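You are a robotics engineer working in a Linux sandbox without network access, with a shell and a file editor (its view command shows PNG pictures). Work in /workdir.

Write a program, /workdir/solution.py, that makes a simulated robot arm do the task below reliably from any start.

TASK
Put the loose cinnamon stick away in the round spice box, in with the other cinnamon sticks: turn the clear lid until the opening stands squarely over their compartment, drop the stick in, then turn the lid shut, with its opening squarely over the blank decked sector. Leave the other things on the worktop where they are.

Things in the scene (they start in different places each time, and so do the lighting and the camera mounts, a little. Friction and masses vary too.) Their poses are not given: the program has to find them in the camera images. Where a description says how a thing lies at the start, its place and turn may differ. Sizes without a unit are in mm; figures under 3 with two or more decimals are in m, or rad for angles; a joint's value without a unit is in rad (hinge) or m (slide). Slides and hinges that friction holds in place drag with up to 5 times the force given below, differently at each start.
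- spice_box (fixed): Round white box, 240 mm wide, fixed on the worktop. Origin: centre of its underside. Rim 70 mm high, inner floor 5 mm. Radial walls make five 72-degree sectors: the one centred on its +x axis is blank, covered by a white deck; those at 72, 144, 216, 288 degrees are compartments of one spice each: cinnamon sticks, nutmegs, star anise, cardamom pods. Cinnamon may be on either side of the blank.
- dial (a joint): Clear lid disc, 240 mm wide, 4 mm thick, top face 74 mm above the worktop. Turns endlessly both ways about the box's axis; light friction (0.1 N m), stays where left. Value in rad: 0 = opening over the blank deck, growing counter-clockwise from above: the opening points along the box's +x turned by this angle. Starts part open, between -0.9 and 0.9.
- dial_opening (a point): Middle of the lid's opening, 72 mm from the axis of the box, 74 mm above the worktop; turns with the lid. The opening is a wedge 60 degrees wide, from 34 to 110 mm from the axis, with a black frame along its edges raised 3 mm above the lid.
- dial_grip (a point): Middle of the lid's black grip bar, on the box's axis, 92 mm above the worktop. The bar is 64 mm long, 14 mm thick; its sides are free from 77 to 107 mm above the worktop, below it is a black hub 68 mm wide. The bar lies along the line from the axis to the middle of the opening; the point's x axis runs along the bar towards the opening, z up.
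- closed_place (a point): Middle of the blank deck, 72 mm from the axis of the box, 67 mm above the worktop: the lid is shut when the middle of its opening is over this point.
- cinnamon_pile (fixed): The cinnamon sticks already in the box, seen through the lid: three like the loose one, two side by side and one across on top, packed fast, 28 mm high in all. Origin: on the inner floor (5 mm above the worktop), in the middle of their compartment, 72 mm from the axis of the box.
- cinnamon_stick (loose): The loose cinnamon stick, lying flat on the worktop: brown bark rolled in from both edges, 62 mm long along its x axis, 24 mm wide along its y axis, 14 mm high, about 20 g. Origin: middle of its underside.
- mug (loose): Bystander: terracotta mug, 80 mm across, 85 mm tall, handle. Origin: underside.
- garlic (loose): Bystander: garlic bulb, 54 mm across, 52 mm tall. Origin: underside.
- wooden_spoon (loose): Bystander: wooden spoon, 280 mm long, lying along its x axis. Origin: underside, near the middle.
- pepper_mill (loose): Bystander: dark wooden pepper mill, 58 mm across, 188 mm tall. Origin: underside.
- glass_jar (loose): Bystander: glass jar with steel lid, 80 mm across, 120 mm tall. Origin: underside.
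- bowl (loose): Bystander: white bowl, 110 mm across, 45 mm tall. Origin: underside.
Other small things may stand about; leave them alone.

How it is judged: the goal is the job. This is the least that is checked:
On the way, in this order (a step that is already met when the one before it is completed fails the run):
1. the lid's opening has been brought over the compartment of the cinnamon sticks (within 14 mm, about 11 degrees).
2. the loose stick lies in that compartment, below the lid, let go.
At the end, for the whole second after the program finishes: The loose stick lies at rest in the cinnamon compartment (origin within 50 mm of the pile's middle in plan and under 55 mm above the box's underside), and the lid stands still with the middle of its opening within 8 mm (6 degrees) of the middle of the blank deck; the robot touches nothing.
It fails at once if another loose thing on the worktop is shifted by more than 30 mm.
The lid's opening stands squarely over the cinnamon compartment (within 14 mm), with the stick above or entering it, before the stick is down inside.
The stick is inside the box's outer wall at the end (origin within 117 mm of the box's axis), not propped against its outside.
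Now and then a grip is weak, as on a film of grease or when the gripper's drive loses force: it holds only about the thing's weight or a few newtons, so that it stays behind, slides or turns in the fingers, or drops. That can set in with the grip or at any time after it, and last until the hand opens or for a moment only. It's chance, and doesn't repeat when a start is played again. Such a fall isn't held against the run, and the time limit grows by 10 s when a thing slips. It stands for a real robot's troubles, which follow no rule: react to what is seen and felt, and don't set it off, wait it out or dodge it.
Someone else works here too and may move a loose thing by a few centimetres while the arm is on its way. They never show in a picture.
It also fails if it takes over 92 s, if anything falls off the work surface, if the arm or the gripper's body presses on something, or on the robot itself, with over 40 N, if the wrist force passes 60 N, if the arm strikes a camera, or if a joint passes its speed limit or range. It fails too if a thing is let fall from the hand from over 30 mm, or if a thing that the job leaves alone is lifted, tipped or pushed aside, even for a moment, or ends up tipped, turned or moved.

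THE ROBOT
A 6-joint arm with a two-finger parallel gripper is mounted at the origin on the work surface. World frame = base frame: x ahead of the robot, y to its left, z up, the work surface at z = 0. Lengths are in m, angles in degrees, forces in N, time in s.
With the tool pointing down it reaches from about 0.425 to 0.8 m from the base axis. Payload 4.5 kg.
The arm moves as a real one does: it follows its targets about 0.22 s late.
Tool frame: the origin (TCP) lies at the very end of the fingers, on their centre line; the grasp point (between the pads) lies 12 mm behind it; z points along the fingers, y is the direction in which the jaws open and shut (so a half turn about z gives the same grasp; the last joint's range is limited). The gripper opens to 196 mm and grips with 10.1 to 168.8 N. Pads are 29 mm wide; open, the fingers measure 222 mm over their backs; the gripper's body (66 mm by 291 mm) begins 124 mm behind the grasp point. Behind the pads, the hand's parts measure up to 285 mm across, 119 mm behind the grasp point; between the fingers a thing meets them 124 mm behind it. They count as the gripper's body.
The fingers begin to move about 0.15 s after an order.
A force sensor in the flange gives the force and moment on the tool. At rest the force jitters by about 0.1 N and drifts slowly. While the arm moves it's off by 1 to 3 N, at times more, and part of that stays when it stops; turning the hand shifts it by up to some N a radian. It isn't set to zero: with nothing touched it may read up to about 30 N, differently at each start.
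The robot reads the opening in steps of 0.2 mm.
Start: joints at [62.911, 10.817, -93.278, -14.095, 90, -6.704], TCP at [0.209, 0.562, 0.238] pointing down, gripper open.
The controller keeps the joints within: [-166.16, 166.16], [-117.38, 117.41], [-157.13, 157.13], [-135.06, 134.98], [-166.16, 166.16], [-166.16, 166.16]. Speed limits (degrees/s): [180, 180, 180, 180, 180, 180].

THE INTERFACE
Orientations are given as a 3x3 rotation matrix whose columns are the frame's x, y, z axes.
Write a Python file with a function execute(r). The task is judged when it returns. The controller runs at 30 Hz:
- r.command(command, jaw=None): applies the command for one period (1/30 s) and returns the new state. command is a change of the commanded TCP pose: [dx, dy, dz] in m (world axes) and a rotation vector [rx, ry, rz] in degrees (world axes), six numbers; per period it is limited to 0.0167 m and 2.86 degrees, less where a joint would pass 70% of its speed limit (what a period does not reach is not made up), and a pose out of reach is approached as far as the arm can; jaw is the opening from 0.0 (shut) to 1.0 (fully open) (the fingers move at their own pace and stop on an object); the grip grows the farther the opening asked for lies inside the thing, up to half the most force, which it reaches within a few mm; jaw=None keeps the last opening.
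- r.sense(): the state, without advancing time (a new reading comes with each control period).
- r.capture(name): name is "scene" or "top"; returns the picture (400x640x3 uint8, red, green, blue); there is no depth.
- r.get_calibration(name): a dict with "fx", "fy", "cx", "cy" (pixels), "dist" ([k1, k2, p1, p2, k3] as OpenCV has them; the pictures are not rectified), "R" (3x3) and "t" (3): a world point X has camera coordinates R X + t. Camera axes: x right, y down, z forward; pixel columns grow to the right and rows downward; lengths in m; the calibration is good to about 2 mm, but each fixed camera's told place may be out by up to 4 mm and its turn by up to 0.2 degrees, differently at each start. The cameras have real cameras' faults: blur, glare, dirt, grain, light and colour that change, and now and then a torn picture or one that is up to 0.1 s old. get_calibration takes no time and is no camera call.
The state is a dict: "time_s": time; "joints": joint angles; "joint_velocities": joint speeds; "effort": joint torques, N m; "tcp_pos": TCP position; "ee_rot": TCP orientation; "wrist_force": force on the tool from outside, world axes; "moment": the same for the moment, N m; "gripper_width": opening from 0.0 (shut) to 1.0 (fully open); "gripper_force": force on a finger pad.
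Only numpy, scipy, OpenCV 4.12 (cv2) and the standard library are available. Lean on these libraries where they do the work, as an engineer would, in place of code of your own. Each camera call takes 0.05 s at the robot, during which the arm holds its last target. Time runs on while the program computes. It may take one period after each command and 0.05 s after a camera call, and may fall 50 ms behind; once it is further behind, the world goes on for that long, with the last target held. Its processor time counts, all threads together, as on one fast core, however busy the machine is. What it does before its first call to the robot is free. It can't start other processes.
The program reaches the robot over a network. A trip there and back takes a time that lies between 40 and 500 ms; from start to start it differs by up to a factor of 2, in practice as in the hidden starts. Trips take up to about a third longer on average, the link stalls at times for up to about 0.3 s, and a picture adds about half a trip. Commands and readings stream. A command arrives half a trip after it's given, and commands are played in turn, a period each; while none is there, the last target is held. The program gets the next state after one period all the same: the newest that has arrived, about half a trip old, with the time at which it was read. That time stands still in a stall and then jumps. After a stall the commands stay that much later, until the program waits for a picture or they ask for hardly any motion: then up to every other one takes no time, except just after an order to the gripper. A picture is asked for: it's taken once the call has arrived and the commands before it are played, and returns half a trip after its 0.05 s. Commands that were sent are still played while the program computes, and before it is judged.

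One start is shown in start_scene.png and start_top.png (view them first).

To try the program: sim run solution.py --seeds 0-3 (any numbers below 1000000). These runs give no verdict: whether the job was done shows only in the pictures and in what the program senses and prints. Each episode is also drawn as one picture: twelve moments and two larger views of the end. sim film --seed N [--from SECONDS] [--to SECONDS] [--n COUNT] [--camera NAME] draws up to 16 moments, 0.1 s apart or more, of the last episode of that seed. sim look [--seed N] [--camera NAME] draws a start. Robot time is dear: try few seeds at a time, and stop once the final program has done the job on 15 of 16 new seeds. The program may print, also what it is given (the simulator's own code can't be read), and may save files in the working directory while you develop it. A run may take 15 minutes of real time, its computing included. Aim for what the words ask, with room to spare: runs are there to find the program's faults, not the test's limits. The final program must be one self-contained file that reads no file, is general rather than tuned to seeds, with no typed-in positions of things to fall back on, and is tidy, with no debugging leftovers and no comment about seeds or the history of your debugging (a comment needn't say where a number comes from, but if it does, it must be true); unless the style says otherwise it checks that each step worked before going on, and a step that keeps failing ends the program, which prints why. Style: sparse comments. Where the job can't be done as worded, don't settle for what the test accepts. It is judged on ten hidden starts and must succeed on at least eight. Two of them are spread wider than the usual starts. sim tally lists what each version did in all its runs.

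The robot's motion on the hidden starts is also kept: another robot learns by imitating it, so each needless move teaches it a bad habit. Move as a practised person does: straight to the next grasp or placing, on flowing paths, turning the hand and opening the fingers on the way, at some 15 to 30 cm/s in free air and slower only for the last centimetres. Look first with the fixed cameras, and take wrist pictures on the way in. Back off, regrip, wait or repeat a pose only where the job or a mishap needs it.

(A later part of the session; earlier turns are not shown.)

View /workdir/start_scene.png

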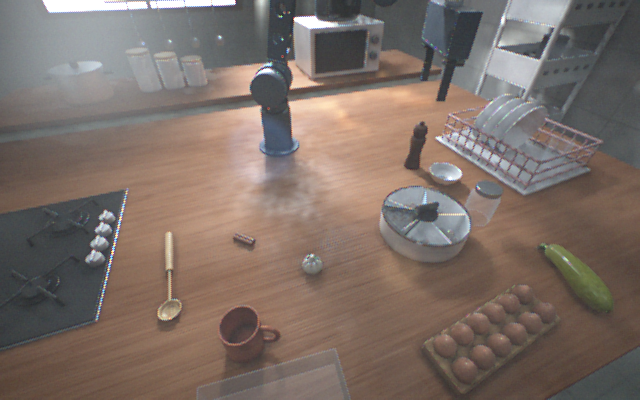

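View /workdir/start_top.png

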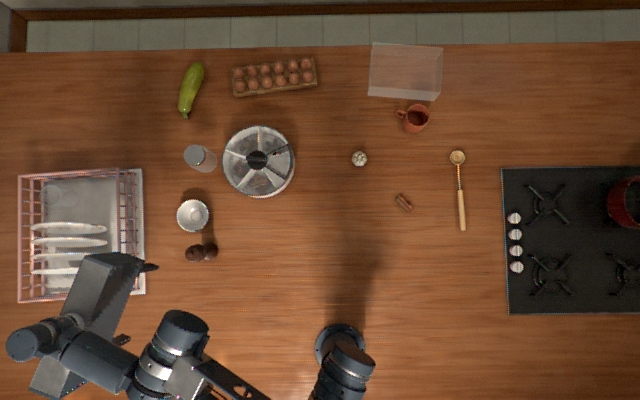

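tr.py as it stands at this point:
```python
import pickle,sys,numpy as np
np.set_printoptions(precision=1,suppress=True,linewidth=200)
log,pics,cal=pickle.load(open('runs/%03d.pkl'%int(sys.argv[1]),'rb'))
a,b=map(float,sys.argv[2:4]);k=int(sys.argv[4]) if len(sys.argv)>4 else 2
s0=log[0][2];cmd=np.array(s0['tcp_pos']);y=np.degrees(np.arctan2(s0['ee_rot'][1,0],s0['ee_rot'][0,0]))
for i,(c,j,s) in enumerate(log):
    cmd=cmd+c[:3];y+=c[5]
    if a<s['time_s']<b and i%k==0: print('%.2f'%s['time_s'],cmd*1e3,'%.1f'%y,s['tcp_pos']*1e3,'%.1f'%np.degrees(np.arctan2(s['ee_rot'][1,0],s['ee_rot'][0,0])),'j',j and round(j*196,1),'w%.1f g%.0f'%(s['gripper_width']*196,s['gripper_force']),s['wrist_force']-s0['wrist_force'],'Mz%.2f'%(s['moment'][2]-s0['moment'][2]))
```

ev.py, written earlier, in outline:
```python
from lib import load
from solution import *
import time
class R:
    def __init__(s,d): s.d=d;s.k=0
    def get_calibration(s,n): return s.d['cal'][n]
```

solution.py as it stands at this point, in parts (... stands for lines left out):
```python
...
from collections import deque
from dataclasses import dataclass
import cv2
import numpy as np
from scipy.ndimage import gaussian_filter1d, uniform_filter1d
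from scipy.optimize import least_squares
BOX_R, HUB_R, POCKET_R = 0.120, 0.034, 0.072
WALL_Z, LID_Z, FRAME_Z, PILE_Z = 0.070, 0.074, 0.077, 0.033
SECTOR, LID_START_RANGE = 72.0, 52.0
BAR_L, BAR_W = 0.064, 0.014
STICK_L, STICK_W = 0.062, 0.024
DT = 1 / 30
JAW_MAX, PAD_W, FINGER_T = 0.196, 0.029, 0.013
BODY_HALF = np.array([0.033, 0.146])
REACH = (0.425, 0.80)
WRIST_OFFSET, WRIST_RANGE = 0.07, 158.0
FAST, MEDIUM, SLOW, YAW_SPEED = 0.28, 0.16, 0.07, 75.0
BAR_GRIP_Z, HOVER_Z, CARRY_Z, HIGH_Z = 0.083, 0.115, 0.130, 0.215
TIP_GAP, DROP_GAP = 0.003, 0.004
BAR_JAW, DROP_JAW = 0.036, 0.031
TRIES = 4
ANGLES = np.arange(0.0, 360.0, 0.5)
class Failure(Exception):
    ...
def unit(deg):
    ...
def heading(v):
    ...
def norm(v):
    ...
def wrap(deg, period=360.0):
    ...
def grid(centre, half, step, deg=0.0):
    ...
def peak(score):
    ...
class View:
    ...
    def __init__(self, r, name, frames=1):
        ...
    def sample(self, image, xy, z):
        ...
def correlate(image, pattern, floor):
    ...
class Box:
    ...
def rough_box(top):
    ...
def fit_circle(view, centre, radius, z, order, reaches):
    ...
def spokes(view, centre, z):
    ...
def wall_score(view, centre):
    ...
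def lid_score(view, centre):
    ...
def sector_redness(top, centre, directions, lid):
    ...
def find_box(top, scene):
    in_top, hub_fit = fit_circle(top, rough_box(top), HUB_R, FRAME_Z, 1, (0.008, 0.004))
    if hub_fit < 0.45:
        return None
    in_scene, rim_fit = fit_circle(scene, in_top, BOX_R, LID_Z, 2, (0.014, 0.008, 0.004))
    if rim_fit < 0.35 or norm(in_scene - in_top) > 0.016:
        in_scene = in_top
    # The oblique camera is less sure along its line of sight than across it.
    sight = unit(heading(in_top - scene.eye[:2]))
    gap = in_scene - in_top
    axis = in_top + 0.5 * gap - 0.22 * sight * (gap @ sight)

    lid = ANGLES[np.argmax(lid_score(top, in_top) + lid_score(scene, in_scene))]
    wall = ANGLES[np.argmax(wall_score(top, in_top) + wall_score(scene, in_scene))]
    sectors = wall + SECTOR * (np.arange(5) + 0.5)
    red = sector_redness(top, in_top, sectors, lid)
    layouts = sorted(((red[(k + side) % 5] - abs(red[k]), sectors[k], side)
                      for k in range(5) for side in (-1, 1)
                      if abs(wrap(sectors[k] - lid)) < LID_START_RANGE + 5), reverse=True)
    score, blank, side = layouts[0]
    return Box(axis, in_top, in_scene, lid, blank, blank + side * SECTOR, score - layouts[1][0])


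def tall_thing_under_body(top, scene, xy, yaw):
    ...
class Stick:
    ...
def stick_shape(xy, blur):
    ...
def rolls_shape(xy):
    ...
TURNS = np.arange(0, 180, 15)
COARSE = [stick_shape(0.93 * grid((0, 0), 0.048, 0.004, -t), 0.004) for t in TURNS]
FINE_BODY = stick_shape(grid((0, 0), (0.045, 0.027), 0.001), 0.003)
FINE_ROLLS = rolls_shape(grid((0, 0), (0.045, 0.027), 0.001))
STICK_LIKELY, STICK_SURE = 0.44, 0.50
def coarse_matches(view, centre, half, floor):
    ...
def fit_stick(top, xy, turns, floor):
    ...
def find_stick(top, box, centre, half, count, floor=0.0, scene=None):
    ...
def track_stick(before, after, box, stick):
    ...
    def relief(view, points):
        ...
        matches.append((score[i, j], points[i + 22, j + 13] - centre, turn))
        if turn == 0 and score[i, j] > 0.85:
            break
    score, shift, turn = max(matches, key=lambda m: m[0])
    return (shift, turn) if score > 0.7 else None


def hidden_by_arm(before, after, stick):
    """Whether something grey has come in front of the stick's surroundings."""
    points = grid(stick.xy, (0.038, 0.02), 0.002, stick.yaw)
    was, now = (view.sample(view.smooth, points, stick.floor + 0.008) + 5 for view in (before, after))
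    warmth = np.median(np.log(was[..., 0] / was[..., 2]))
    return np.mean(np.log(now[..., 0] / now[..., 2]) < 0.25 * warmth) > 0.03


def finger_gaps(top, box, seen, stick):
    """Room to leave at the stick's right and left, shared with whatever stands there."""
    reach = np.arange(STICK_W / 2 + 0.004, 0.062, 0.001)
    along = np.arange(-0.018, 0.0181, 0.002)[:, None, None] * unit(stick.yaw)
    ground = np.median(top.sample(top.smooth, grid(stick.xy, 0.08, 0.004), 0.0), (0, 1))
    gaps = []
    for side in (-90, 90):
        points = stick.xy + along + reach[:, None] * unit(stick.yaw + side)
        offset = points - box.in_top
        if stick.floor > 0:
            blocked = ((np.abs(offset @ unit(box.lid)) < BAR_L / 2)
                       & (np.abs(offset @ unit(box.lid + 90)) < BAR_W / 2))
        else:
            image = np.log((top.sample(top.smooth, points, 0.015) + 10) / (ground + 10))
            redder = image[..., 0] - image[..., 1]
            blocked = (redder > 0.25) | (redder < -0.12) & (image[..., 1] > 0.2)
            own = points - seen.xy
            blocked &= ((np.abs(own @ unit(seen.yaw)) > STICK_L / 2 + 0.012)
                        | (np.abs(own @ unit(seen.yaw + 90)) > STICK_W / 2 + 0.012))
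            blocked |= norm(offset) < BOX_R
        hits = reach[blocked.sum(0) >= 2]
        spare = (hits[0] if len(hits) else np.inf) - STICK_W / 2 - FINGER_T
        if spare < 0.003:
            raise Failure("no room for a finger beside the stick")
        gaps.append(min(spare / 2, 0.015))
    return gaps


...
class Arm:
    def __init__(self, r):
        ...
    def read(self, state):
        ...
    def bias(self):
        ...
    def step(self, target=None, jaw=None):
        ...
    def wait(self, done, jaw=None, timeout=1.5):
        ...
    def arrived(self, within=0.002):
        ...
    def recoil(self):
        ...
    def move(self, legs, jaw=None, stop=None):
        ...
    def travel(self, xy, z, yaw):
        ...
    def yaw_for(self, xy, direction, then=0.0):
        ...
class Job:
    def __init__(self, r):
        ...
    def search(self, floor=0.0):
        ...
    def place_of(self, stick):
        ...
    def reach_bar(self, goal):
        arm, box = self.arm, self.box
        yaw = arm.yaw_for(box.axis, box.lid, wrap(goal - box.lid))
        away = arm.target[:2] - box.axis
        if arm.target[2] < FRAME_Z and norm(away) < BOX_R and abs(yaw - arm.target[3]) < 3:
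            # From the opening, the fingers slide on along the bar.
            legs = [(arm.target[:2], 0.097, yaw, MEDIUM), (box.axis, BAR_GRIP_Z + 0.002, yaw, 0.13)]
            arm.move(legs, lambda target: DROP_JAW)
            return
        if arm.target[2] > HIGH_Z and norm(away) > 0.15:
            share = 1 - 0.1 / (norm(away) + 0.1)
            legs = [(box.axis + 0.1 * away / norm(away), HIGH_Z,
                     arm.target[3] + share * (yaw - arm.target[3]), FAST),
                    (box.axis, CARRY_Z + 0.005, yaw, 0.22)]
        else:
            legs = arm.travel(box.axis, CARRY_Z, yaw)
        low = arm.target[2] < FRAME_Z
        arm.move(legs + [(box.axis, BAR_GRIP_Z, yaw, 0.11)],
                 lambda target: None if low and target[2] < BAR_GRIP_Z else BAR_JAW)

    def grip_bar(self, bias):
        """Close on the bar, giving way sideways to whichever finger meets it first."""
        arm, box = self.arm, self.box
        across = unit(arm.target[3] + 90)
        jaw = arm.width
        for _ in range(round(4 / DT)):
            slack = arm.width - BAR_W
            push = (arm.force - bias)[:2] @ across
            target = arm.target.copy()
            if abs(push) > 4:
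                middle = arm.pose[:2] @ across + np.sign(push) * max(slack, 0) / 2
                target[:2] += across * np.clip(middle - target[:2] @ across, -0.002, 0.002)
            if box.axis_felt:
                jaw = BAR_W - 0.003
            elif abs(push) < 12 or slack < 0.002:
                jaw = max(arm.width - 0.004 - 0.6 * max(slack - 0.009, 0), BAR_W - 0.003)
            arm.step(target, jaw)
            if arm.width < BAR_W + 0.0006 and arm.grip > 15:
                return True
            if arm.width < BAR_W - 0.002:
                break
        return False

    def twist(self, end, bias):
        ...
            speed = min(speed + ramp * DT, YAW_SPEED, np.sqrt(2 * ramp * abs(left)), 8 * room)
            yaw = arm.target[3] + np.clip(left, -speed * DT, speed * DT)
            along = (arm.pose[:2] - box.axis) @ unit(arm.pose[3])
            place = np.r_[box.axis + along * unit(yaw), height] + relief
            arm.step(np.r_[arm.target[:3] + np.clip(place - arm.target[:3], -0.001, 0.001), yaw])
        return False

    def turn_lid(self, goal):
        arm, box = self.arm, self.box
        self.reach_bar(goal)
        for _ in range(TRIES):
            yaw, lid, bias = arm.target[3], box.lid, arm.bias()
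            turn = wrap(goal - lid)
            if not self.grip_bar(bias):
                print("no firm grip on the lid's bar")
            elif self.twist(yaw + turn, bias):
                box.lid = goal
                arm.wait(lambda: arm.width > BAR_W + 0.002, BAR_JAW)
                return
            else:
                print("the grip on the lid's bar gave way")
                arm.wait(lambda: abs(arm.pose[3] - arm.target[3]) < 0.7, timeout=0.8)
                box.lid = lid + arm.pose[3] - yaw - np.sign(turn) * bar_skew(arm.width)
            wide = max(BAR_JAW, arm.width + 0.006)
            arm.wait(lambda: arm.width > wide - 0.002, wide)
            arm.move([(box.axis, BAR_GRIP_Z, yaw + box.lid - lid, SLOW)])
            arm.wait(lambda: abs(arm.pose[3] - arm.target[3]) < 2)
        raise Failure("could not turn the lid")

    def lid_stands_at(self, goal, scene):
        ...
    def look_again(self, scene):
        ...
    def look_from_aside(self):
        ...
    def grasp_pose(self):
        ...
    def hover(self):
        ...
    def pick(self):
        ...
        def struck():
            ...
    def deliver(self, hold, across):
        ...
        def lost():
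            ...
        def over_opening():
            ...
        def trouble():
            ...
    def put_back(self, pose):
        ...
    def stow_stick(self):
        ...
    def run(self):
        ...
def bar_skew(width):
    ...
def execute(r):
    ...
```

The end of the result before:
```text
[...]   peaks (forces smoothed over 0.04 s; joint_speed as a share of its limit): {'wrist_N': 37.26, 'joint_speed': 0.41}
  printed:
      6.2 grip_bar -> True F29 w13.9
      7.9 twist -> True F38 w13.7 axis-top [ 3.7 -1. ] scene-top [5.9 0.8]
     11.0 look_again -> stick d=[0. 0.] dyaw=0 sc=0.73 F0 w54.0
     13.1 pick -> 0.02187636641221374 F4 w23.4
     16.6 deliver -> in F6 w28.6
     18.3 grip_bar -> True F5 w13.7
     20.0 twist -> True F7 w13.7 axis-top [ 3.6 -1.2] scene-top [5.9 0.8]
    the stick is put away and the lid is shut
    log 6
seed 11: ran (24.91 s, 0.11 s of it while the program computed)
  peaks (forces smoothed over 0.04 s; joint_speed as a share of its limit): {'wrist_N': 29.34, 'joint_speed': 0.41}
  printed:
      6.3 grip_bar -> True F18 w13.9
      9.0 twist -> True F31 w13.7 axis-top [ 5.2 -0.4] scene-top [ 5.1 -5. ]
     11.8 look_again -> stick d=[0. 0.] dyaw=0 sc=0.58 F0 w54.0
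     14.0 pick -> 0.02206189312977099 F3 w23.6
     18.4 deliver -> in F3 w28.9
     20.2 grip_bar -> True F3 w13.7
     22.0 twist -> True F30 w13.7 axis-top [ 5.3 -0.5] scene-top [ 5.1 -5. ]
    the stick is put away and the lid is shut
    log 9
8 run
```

```bash
cd /workdir; python3 tr.py 7 10.2 12.4 3; echo;python3 tr.py 7 17.6 19.4 3; echo; python3 tr.py 8 8.8 10.2 3; echo; python3 tr.py 6 5 8 2; cat > v7.py <<'E'
import pickle,sys
from ev import *
log,pics,cal=pickle.load(open('runs/007.pkl','rb'));print([(round(p[0],2),p[1]) for p in pics])
o=[]
for t,n,im in [pics[k] for k in(0,6,7,3,5)]:
    V=View(R({'cal':cal,n:[im]}),n);a=V.sample(V.rgb,grid((.39,-.255),.08,.0004,180),.011);o.append(np.uint8(np.clip(a/np.median(a[...,0])*170,0,255))[...,::-1])
cv2.imwrite('z.png',np.hstack(o))
E
python3 v7.py
```

View /workdir/z.png

```text
10.24 [486.4 130.4 127.9] 1.1 [502.8 192.8 111.8] -6.1 j 54.0 w44.9 g0 [-0.6  8.3  0.7] Mz-0.06
10.34 [479.3 103.3 127. ] 4.3 [501.1 183.6 121.7] -4.9 j 54.0 w52.9 g0 [-0.4  8.4  1.3] Mz-0.06
10.43 [472.2  76.3 126.1] 7.5 [497.9 169.2 126.4] -3.2 j 54.0 w53.8 g0 [-2.1  8.7  0.7] Mz-0.07
10.55 [465.1  49.2 125.2] 10.7 [490.3 140.3 128.2] 0.1 j 54.0 w54.0 g0 [-2.1  6.5 -0.1] Mz-0.05
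10.64 [458.   22.1 124.3] 13.9 [484.  116.7 127.8] 2.9 j 54.0 w54.0 g0 [-2.   5.8  0.7] Mz-0.07
10.75 [450.9  -4.9 123.4] 17.1 [476.6  87.8 127.2] 6.2 j 54.0 w54.0 g0 [-1.4  5.  -0.3] Mz-0.07
10.84 [443.8 -32.  122.5] 20.3 [470.2  63.2 126.5] 9.1 j 54.0 w54.0 g0 [-3.8  4.6 -0.1] Mz-0.05
10.93 [436.7 -59.1 121.6] 23.5 [463.8  38.4 125.7] 12.1 j 54.0 w54.0 g0 [-4.7  5.  -0.9] Mz-0.07
11.02 [429.6 -86.1 120.7] 26.7 [457.9  15.9 124.9] 14.7 j 54.0 w54.0 g0 [-1.4  5.  -0.7] Mz-0.06
11.02 [ 422.5 -113.2  119.8] 29.9 [457.9  15.9 124.9] 14.7 j 54.0 w54.0 g0 [-1.4  5.  -0.7] Mz-0.06
11.25 [ 415.4 -140.3  118.9] 33.1 [442.  -44.6 122.9] 21.8 j 54.0 w54.0 g0 [-2.7  1.2  0.4] Mz-0.04
11.34 [ 408.3 -167.3  118. ] 36.3 [438.2 -57.3 122.4] 23.3 j 54.0 w54.0 g0 [-2.2  0.9 -0.3] Mz-0.05
11.44 [ 401.2 -194.4  117.1] 39.5 [435.  -68.5 122. ] 24.7 j 54.0 w54.0 g0 [-1.9  6.1  0. ] Mz-0.06
11.54 [ 394.1 -221.4  116.2] 42.6 [430.4 -86.8 121.4] 26.9 j 54.0 w54.0 g0 [-0.4  4.4  0.8] Mz-0.05
11.65 [ 388.  -244.6  115.5] 45.4 [ 424.1 -112.3  120.9] 29.9 j 54.0 w54.0 g0 [-1.2  3.6 -0.7] Mz-0.06
11.75 [ 384.9 -256.3  115.1] 46.8 [ 417.4 -138.   120.2] 32.9 j 54.0 w54.0 g0 [-1.4  3.6  0.7] Mz-0.06
11.85 [ 384.4 -258.3  115. ] 47.0 [ 410.3 -164.3  119. ] 36.1 j 54.0 w54.0 g0 [-1.5  2.7  0.9] Mz-0.05

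17.73 [430.6 202.9  68. ] -6.5 [430.8 202.4  96.3] -6.4 j 22.1 w23.6 g63 [-1.7  6.7 -0.5] Mz-0.06
17.83 [430.6 202.9  61. ] -6.5 [430.7 203.   88.3] -6.4 j 22.1 w23.6 g63 [-1.4  6.5 -1.3] Mz-0.06
17.94 [430.6 202.9  54. ] -6.5 [430.8 203.2  82.5] -6.5 j 22.1 w23.6 g63 [-1.7  5.5  0.5] Mz-0.05
18.02 [430.6 202.9  47.2] -6.5 [431.  203.3  78.3] -6.5 j 22.1 w23.6 g63 [-2.1  5.9  0.6] Mz-0.07
18.12 [430.6 202.9  42.1] -6.5 [430.9 203.4  71.2] -6.5 j 22.1 w23.6 g63 [-2.   5.7  0.3] Mz-0.06
18.23 [430.6 202.9  40.2] -6.5 [430.8 203.3  63.7] -6.5 j 22.1 w23.6 g63 [-1.4  5.2  0.1] Mz-0.06
18.32 [430.6 202.9  40. ] -6.5 [430.8 203.3  57.3] -6.5 j 22.1 w23.6 g63 [-1.7  5.6 -0.2] Mz-0.05
18.43 [430.6 202.9  40. ] -6.5 [430.7 203.2  50.1] -6.5 j None w23.6 g63 [-1.6  5.  -0.6] Mz-0.04
18.54 [430.6 202.9  40. ] -6.5 [430.6 203.1  44.7] -6.5 j None w23.6 g63 [-1.7  5.6 -0.1] Mz-0.06
18.63 [430.6 202.9  40. ] -6.5 [430.6 203.1  42.3] -6.5 j 31.0 w23.6 g63 [-1.6  5.8 -0.4] Mz-0.06
18.73 [430.6 202.9  40. ] -6.5 [430.7 203.1  41.2] -6.5 j 31.0 w23.6 g63 [-1.9  5.6 -0.1] Mz-0.05
18.82 [430.6 202.9  40. ] -6.5 [430.8 203.1  40.8] -6.5 j 31.0 w23.7 g11 [-2.   5.9  0.2] Mz-0.05
18.94 [430.6 202.9  40.3] -6.5 [430.8 203.1  40.6] -6.5 j 31.0 w30.4 g0 [-2.1  5.9  0.3] Mz-0.06
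19.04 [430.6 202.9  44.7] -6.5 [430.8 203.1  40.5] -6.5 j 31.0 w31.0 g0 [-2.   5.7  0.4] Mz-0.06
19.13 [430.6 202.9  56.3] -6.5 [430.8 203.1  40.5] -6.5 j 31.0 w31.0 g0 [-2.   5.7  0.4] Mz-0.05
19.23 [430.7 202.9  72. ] -6.5 [430.2 202.9  40.6] -6.5 j 31.0 w31.0 g0 [-1.9  6.5 -1.3] Mz-0.05
19.33 [431.8 202.8  86.3] -6.5 [429.6 202.7  44.7] -6.5 j 31.0 w31.0 g0 [-1.   5.5 -1.7] Mz-0.06

8.86 [536.  -22.  124.1] 38.6 [569.   57.5 127.7] 32.9 j 54.0 w54.0 g0 [ 0.5 -1.6 -1. ] Mz0.08
8.97 [525.6 -48.  123.2] 40.5 [558.1  29.8 127. ] 34.9 j 54.0 w54.0 g0 [-1.4 -0.6 -1.8] Mz0.07
9.07 [515.3 -74.  122.2] 42.3 [547.9   3.9 126.1] 36.7 j 54.0 w54.0 g0 [-1.7 -1.1 -1.4] Mz0.05
9.16 [ 504.9 -100.   121.2] 44.2 [538.4 -19.9 125.2] 38.4 j 54.0 w54.0 g0 [-0.5  0.6 -0.6] Mz0.06
9.26 [ 494.5 -126.   120.2] 46.0 [528.1 -45.9 124.2] 40.2 j 54.0 w54.0 g0 [-1.4 -1.7 -0.6] Mz0.05
9.37 [ 484.2 -152.   119.3] 47.9 [516.9 -74.  123.2] 42.2 j 54.0 w54.0 g0 [ 0.1  0.1 -1.2] Mz0.05
9.47 [ 473.8 -178.   118.3] 49.7 [ 506.5 -100.   122.2] 44.1 j 54.0 w54.0 g0 [-0.7 -2.3 -2.1] Mz0.06
9.56 [ 463.5 -203.9  117.3] 51.6 [ 497.1 -123.8  121.3] 45.8 j 54.0 w54.0 g0 [-0.5 -1.6 -1.2] Mz0.05
9.65 [ 453.1 -229.9  116.4] 53.4 [ 487.6 -147.6  120.4] 47.5 j 54.0 w54.0 g0 [-1.1 -0.3 -0.4] Mz0.04
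9.77 [ 444.2 -252.3  115.5] 55.0 [ 475.5 -177.9  119.2] 49.6 j 54.0 w54.0 g0 [-0.3 -0.6 -0.3] Mz0.03
9.87 [ 439.6 -263.9  115.1] 55.8 [ 465.4 -203.9  119. ] 51.5 j 54.0 w54.0 g0 [ 0.1 -2.3  2.5] Mz0.04
9.96 [ 438.7 -266.   115. ] 56.0 [ 455.8 -226.1  117.8] 53.1 j 54.0 w54.0 g0 [-0.2 -1.9 -0.8] Mz0.04

5.08 [582.4  40.4  83. ] 90.5 [582.5  40.4  83.6] 90.5 j 18.1 w21.7 g0 [-0.6 -0.7 -0.1] Mz0.07
5.15 [582.4  40.4  83. ] 90.5 [582.5  40.4  83.5] 90.5 j 17.0 w20.8 g0 [-0.7 -0.8 -0.2] Mz0.08
5.22 [582.4  40.4  83. ] 90.5 [582.5  40.4  83.5] 90.5 j 16.8 w20.6 g0 [-0.6 -0.9 -0. ] Mz0.07
5.28 [582.4  40.4  83. ] 90.5 [582.5  40.4  83.4] 90.5 j 16.6 w20.4 g0 [-0.7 -0.7 -0. ] Mz0.07
5.34 [582.4  40.4  83. ] 90.5 [582.5  40.4  83.4] 90.5 j 16.2 w20.0 g0 [-0.5 -0.7 -0.1] Mz0.08
5.42 [582.4  40.4  83. ] 90.5 [582.5  40.4  83.4] 90.5 j 16.0 w20.0 g0 [-0.7 -0.9 -0.2] Mz0.07
5.48 [582.4  40.4  83. ] 90.5 [582.4  40.4  83.4] 90.5 j 16.0 w20.0 g0 [-0.4 -0.5 -0.1] Mz0.06
5.54 [582.4  40.4  83. ] 90.5 [582.4  40.4  83.4] 90.5 j 16.0 w19.1 g0 [-0.6 -0.8 -0. ] Mz0.08
5.54 [582.4  40.4  83. ] 90.5 [582.4  40.4  83.4] 90.5 j 15.1 w19.1 g0 [-0.6 -0.8 -0. ] Mz0.08
5.68 [582.4  40.4  83. ] 90.5 [582.5  40.4  83.4] 90.5 j 15.1 w17.1 g1 [ 1.5 -0.8 -1.3] Mz0.09
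5.76 [584.   40.4  83. ] 90.5 [582.6  40.5  83.4] 90.5 j 12.9 w16.7 g3 [ 5.  -0.4 -4.1] Mz0.09
5.81 [583.9  40.4  83. ] 90.5 [582.7  40.5  83.4] 90.5 j 12.5 w16.5 g4 [ 7.7 -0.4 -6. ] Mz0.11
5.88 [583.9  40.4  83. ] 90.5 [582.8  40.4  83.4] 90.5 j 12.3 w16.1 g5 [ 9.8 -0.  -7.3] Mz0.10
5.95 [583.9  40.4  83. ] 90.5 [582.8  40.4  83.4] 90.5 j 12.1 w16.1 g5 [10.  -0.1 -7.2] Mz0.12
6.03 [583.9  40.4  83. ] 90.5 [582.9  40.4  83.4] 90.5 j 12.1 w16.0 g8 [ 14.8   0.2 -10.1] Mz0.10
6.08 [583.9  40.4  83. ] 90.5 [583.1  40.4  83.5] 90.5 j 11.8 w15.6 g10 [ 19.1  -0.2 -13.8] Mz0.10
6.15 [583.9  40.4  83. ] 90.5 [583.3  40.4  83.4] 90.5 j 11.4 w15.4 g5 [ 8.7 -0.2 -6.4] Mz0.11
6.22 [583.8  40.4  83. ] 90.5 [583.9  40.5  83.4] 90.5 j 11.0 w13.9 g35 [ 14.   -0.1 -11.5] Mz0.13
6.28 [584.   40.4  83. ] 91.0 [584.   40.5  83.4] 90.5 j None w13.7 g55 [ 6.8  0.2 -3.7] Mz0.13
6.36 [584.   40.4  83. ] 92.3 [584.   40.4  83.4] 90.5 j None w13.7 g67 [ 3.9  0.5 -1.8] Mz0.15
6.42 [584.   40.4  83. ] 94.2 [584.   40.4  83.4] 90.5 j None w13.7 g70 [ 3.   0.4 -1.1] Mz0.13
6.49 [584.   40.5  83. ] 96.9 [584.   40.4  83.4] 90.5 j None w13.7 g74 [ 3.7  0.4 -1.7] Mz0.14
6.56 [584.1  40.5  83. ] 100.1 [584.   40.4  83.4] 90.5 j None w13.7 g84 [ 3.7  0.4 -1.7] Mz0.14
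6.61 [584.1  40.5  83. ] 102.1 [584.   40.4  83.4] 90.5 j None w13.7 g84 [ 3.8  0.4 -1.8] Mz0.14
6.69 [584.1  40.5  83. ] 103.2 [584.   40.4  83.4] 90.6 j None w13.7 g84 [ 3.2  0.4 -1.2] Mz-0.21
6.76 [584.1  40.5  83. ] 104.1 [584.   40.5  83.4] 91.1 j None w13.7 g84 [1.5 0.4 0.3] Mz-0.20
6.82 [584.1  40.5  83. ] 105.3 [584.   40.4  83.4] 91.9 j None w13.7 g84 [0.1 0.4 1.7] Mz-0.20
6.89 [584.1  40.5  83. ] 107.1 [583.9  40.4  83.4] 93.6 j None w13.7 g84 [-3.2  0.3  5.2] Mz-0.22
6.94 [583.9  40.4  83. ] 109.5 [583.9  40.4  83.3] 95.2 j None w13.7 g84 [-6.1 -0.2  8.8] Mz-0.22
7.02 [583.8  40.4  83. ] 112.6 [583.8  40.4  83.3] 97.7 j None w13.7 g84 [-11.1  -0.3  13.8] Mz-0.22
7.08 [583.6  40.4  83. ] 116.4 [583.8  40.4  83.3] 99.8 j None w13.7 g84 [-15.4  -0.5  18.2] Mz-0.22
7.16 [583.4  40.3  83.1] 119.7 [583.7  40.4  83.3] 101.6 j None w13.7 g84 [-18.3  -0.8  21.7] Mz-0.20
7.22 [583.3  40.3  83.1] 122.2 [583.7  40.4  83.2] 102.8 j None w13.7 g84 [-20.5  -0.7  24.3] Mz-0.22
7.28 [583.2  40.2  83.2] 124.0 [583.7  40.4  83.2] 104.2 j None w13.7 g84 [-23.7  -1.2  28. ] Mz-0.24
7.35 [583.1  40.2  83.2] 125.0 [583.6  40.4  83.2] 105.9 j None w13.7 g84 [-24.9  -0.4  28.5] Mz-0.24
7.42 [583.   40.2  83.3] 125.0 [583.5  40.4  83.2] 108.0 j None w13.7 g84 [-25.5  -0.4  27.4] Mz-0.25
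7.48 [582.9  40.2  83.3] 125.0 [583.4  40.3  83.2] 110.6 j None w13.7 g84 [-25.7  -0.5  26.4] Mz-0.24
7.55 [582.8  40.2  83.4] 125.0 [583.3  40.3  83.2] 113.6 j None w13.7 g84 [-24.7  -1.5  25.4] Mz-0.24
7.62 [582.8  40.2  83.4] 125.0 [583.2  40.2  83.2] 116.7 j None w13.7 g84 [-22.4  -1.7  23.9] Mz-0.23
7.69 [582.7  40.2  83.5] 125.0 [583.1  40.2  83.3] 119.6 j None w13.7 g84 [-19.3  -2.8  21.9] Mz-0.22
7.73 [582.6  40.2  83.5] 125.0 [583.   40.2  83.3] 121.0 j None w13.7 g84 [-18.6  -2.5  21.3] Mz-0.22
7.83 [582.5  40.2  83.6] 125.0 [582.9  40.1  83.3] 123.1 j None w13.7 g84 [-14.8  -2.6  17.2] Mz-0.21
7.88 [582.5  40.2  83.6] 125.0 [582.9  40.1  83.3] 123.9 j None w13.7 g84 [-11.4  -3.3  13.8] Mz-0.20
7.95 [582.5  40.2  83.6] 125.0 [582.8  40.1  83.3] 124.4 j 36.0 w13.7 g84 [-6.9 -3.2  9.7] Mz-0.18
[(0, 'top'), (0, 'top'), (0, 'top'), (0, 'scene'), (0, 'scene'), (11.88, 'scene'), (11.88, 'top'), (11.88, 'top'), (23.73, 'scene')]
```

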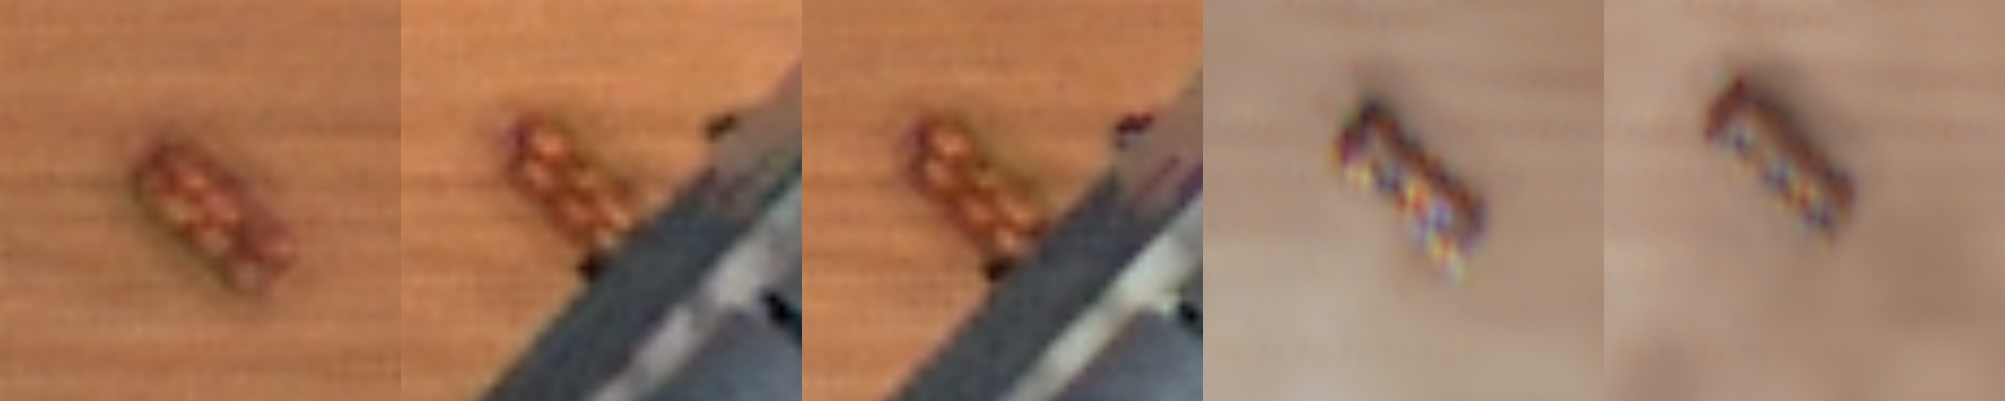

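```bash
cd /workdir; python3 - <<'E'
s=open('solution.py').read()
def rep(a,b):
    global s
    assert s.count(a)==1,a
    s=s.replace(a,b)
rep("HUB_R, FRAME_Z, 1,","HUB_R, LID_Z - 0.002, 1,")
a=s.index('def hidden_by_arm');b=s.index('def finger_gaps')
s=s[:a]+'''def hidden_by_arm(before, after, stick):
    """Whether the grey arm has come in front of the stick or its surroundings."""
    points = grid(stick.xy, (0.05, 0.028), 0.002, stick.yaw)
    was, now = (np.log(view.sample(view.smooth, points, stick.floor + 0.008) + 5) @ np.float32([1, 0, -1])
                for view in (before, after))
    warm = np.median(was)
    return np.mean((was > 0.6 * warm) & (now < 0.25 * warm)) > 0.02


'''+s[b:]
rep('''            arm.move(legs, lambda target: DROP_JAW)
''','''            arm.move(legs)
            arm.wait(lambda: arm.arrived(0.005))
''')
rep('''        jaw = arm.width
        for _ in range(round(4 / DT)):
''','''        jaw, firm, squeezing = arm.width, BAR_W - 0.003, 0.0
        for _ in range(round(5 / DT)):
''')
rep("if abs(push) > 4:","if abs(push) > 4 and not box.axis_felt:")
rep("                jaw = BAR_W - 0.003\n","                jaw = firm\n")
rep("0), BAR_W - 0.003)","0), firm)")
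rep('''            if arm.width < BAR_W - 0.002:
                break
''','''            squeezing += DT * (jaw == firm)
            if arm.width < BAR_W - 0.002 or squeezing > 1.2:
                break
''')
a=s.index('            else:\n                print("the grip on');b=s.index('            arm.move([(box.axis, BAR_GRIP_Z, yaw + box.lid')
s=s[:a]+'''            else:
                print("the grip on the lid's bar gave way")
                box.lid = lid + self.let_bar_go(np.sign(turn)) - yaw
            arm.wait(lambda: arm.width > BAR_JAW - 0.002, max(BAR_JAW, arm.width))
'''+s[b:]
rep('''    def turn_lid(self''','''    def let_bar_go(self, sense):
        """Open in mid-turn; gives the hand yaw at which the bar was left."""
        arm = self.arm
        left_at = arm.pose[3] - sense * bar_skew(arm.width)
        for _ in range(round(1.5 / DT)):
            arm.step(jaw=2 * BAR_JAW - BAR_W)
            if arm.grip > 15:
                left_at = arm.pose[3] - sense * bar_skew(arm.width)
            if arm.width > BAR_JAW + 0.01:
                break
        return left_at

    def turn_lid(self''')
open('solution.py','w').write(s)
E
cat > inj.py <<'E'
# fault injection (development only)
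_cmd=_Rec.command
def _c(s,c,jaw=None):
    if s.log:
        st=s.log[-1][2];w=st['gripper_width']*196;p=st['tcp_pos']
        if not hasattr(s,'f'): s.f={}
        if jaw is not None: s.last=jaw
        if 'lid' not in s.f and w<14.2 and st['gripper_force']>50 and abs(st['joint_velocities'][5])>25 and s.t>LIDT: s.f['lid']=s.t;print('inject lid',s.t)
        if 'lid' in s.f and s.t<s.f['lid']+.5 and s.last<.1: jaw=.14
        if 'drop' not in s.f and 22<w<25 and st['gripper_force']>30 and DROP(p,s): s.f['drop']=s.t;print('inject drop',s.t,p*1e3)
        if 'drop' in s.f and s.t<s.f['drop']+.25: jaw=.16
    return _cmd(s,c,jaw)
_Rec.command=_c
_ri=Job.run
def _run(self): self.r.job=self;_ri(self)
Job.run=_run
E
(cat solution.py tail.py inj.py; echo "LIDT=0;DROP=lambda p,s:p[2]>.012") > devA.py
(cat solution.py tail.py inj.py; echo "LIDT=14;DROP=lambda p,s:p[2]>.1") > devB.py
(cat solution.py tail.py inj.py; echo "LIDT=99;DROP=lambda p,s:norm(p[:2]-s.job.box.axis)<.2") > devC.py
sim run devA.py --seeds 8; sim run devB.py --seeds 12; sim run devC.py --seeds 13-14
```

```text
seed 8: ran (33.46 s, 0.1 s of it while the program computed)
  peaks (forces smoothed over 0.04 s; joint_speed as a share of its limit): {'wrist_N': 24.46, 'joint_speed': 0.41}; upsets: ['cinnamon_stick was moved 16 mm at 14.7 s']
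  printed:
      6.5 grip_bar -> True F24 w13.9
    inject lid 7.1
      7.6 twist -> False F20 w21.0 axis-top [0.8 1.5] scene-top [ 5.1 -0.2]
    the grip on the lid's bar gave way
     10.1 grip_bar -> True F12 w13.7
     12.5 twist -> True F10 w13.7 axis-top [1.  1.8] scene-top [ 5.1 -0.2]
     15.1 look_again -> stick d=[ 9.4 13.1] dyaw=0 sc=0.57 F0 w54.0
     17.8 pick -> 0.02187636641221374 F4 w23.4
    inject drop 18.3583 [ 392.7 -245.    16.2]
    the stick slipped out of the fingers
     19.2 deliver -> lost F5 w22.1
     20.0 look_again -> stick d=[ 1.  12.8] dyaw=0 sc=0.57 F0 w54.0
     22.6 pick -> 0.02187636641221374 F3 w23.4
     27.1 deliver -> in F9 w29.3
     28.9 grip_bar -> True F8 w13.7
     30.7 twist -> True F11 w13.7 axis-top [1.  1.8] scene-top [ 5.1 -0.2]
    the stick is put away and the lid is shut
    log 10
seed 8 drawn, picture: /workdir/pics/film_52_8.png
1 run
seed 12: ran (35.73 s, 0.19 s of it while the program computed)
  peaks (forces smoothed over 0.04 s; joint_speed as a share of its limit): {'wrist_N': 44.96, 'joint_speed': 0.41}
  printed:
      6.1 grip_bar -> True F46 w14.5
      8.9 twist -> True F47 w13.7 axis-top [ 0.3 -3.9] scene-top [ 6.6 -9.5]
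     10.9 look_again -> stick d=[0. 0.] dyaw=0 sc=0.65 F0 w54.0
     13.1 pick -> 0.02187636641221374 F3 w23.4
    inject drop 14.2917 [609.2 -95.8 102.1]
    the stick slipped out of the fingers
     15.1 deliver -> lost F3 w22.1
     17.5 look_from_aside -> True F6 w21.9
     22.3 pick -> 0.02187636641221374 F4 w23.4
     26.0 deliver -> in F4 w28.9
     27.9 grip_bar -> True F8 w13.7
    inject lid 28.4833
     28.9 twist -> False F8 w19.9 axis-top [ 0.3 -4. ] scene-top [ 6.6 -9.5]
    the grip on the lid's bar gave way
     31.2 grip_bar -> True F2 w14.5
     32.9 twist -> True F6 w13.7 axis-top [ 0.3 -4. ] scene-top [ 6.6 -9.5]
    the stick is put away and the lid is shut
    log 11
seed 12 drawn, picture: /workdir/pics/film_53_12.png
1 run
seed 13: ran (39.66 s, 2.23 s of it while the program computed)
  peaks (forces smoothed over 0.04 s; joint_speed as a share of its limit): {'wrist_N': 52.28, 'joint_speed': 0.42}; upsets: ['cinnamon_stick was moved 32 mm at 9.3 s']
  printed:
      5.3 grip_bar -> True F55 w13.7
      7.6 twist -> True F12 w13.7 axis-top [-4.1 -4.3] scene-top [-3.1 -6.4]
     10.1 look_again -> None F0 w54.0
     12.0 look_from_aside -> True F7 w54.0
     16.3 pick -> 0.02187636641221374 F6 w23.4
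    inject drop 18.6583 [521.5 -19.3 130.6]
    the stick slipped out of the fingers
     19.5 deliver -> lost F6 w22.1
     22.1 look_from_aside -> False F14 w21.9
    it is neither on the worktop nor on the lid: taken to be in the box
     29.4 grip_bar -> True F4 w13.7
     31.0 twist -> False F34 w17.1 axis-top [-4.  -4.3] scene-top [-3.1 -6.4]
    the grip on the lid's bar gave way
     33.4 grip_bar -> False F7 w15.2
    no firm grip on the lid's bar
     35.4 grip_bar -> False F7 w15.2
    no firm grip on the lid's bar
     37.4 grip_bar -> False F15 w15.2
    no firm grip on the lid's bar
    stopped: could not turn the lid
    log 13
seed 14: ran (30.86 s, 2.91 s of it while the program computed)
  peaks (forces smoothed over 0.04 s; joint_speed as a share of its limit): {'wrist_N': 15.42, 'joint_speed': 0.35}
  printed:
      5.5 grip_bar -> True F16 w13.9
      6.8 twist -> True F7 w13.7 axis-top [-0.2 -4.2] scene-top [-0.9 -2.1]
      8.9 look_again -> stick d=[0. 0.] dyaw=0 sc=0.62 F0 w54.0
     11.0 pick -> 0.02206189312977099 F4 w23.6
    inject drop 12.8167 [471.7 -32.4 130.4]
    the stick slipped out of the fingers
     13.6 deliver -> lost F4 w22.3
     16.1 look_from_aside -> True F4 w22.1
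    the fingers missed the stick
     22.1 pick -> None F3 w48.1
     23.3 look_again -> None F0 w54.0
     25.3 look_from_aside -> False F3 w54.0
    stopped: lost sight of the stick
    log 12
seed 13 drawn, picture: /workdir/pics/film_55_13.png
seed 14 drawn, picture: /workdir/pics/film_55_14.png
2 run
```

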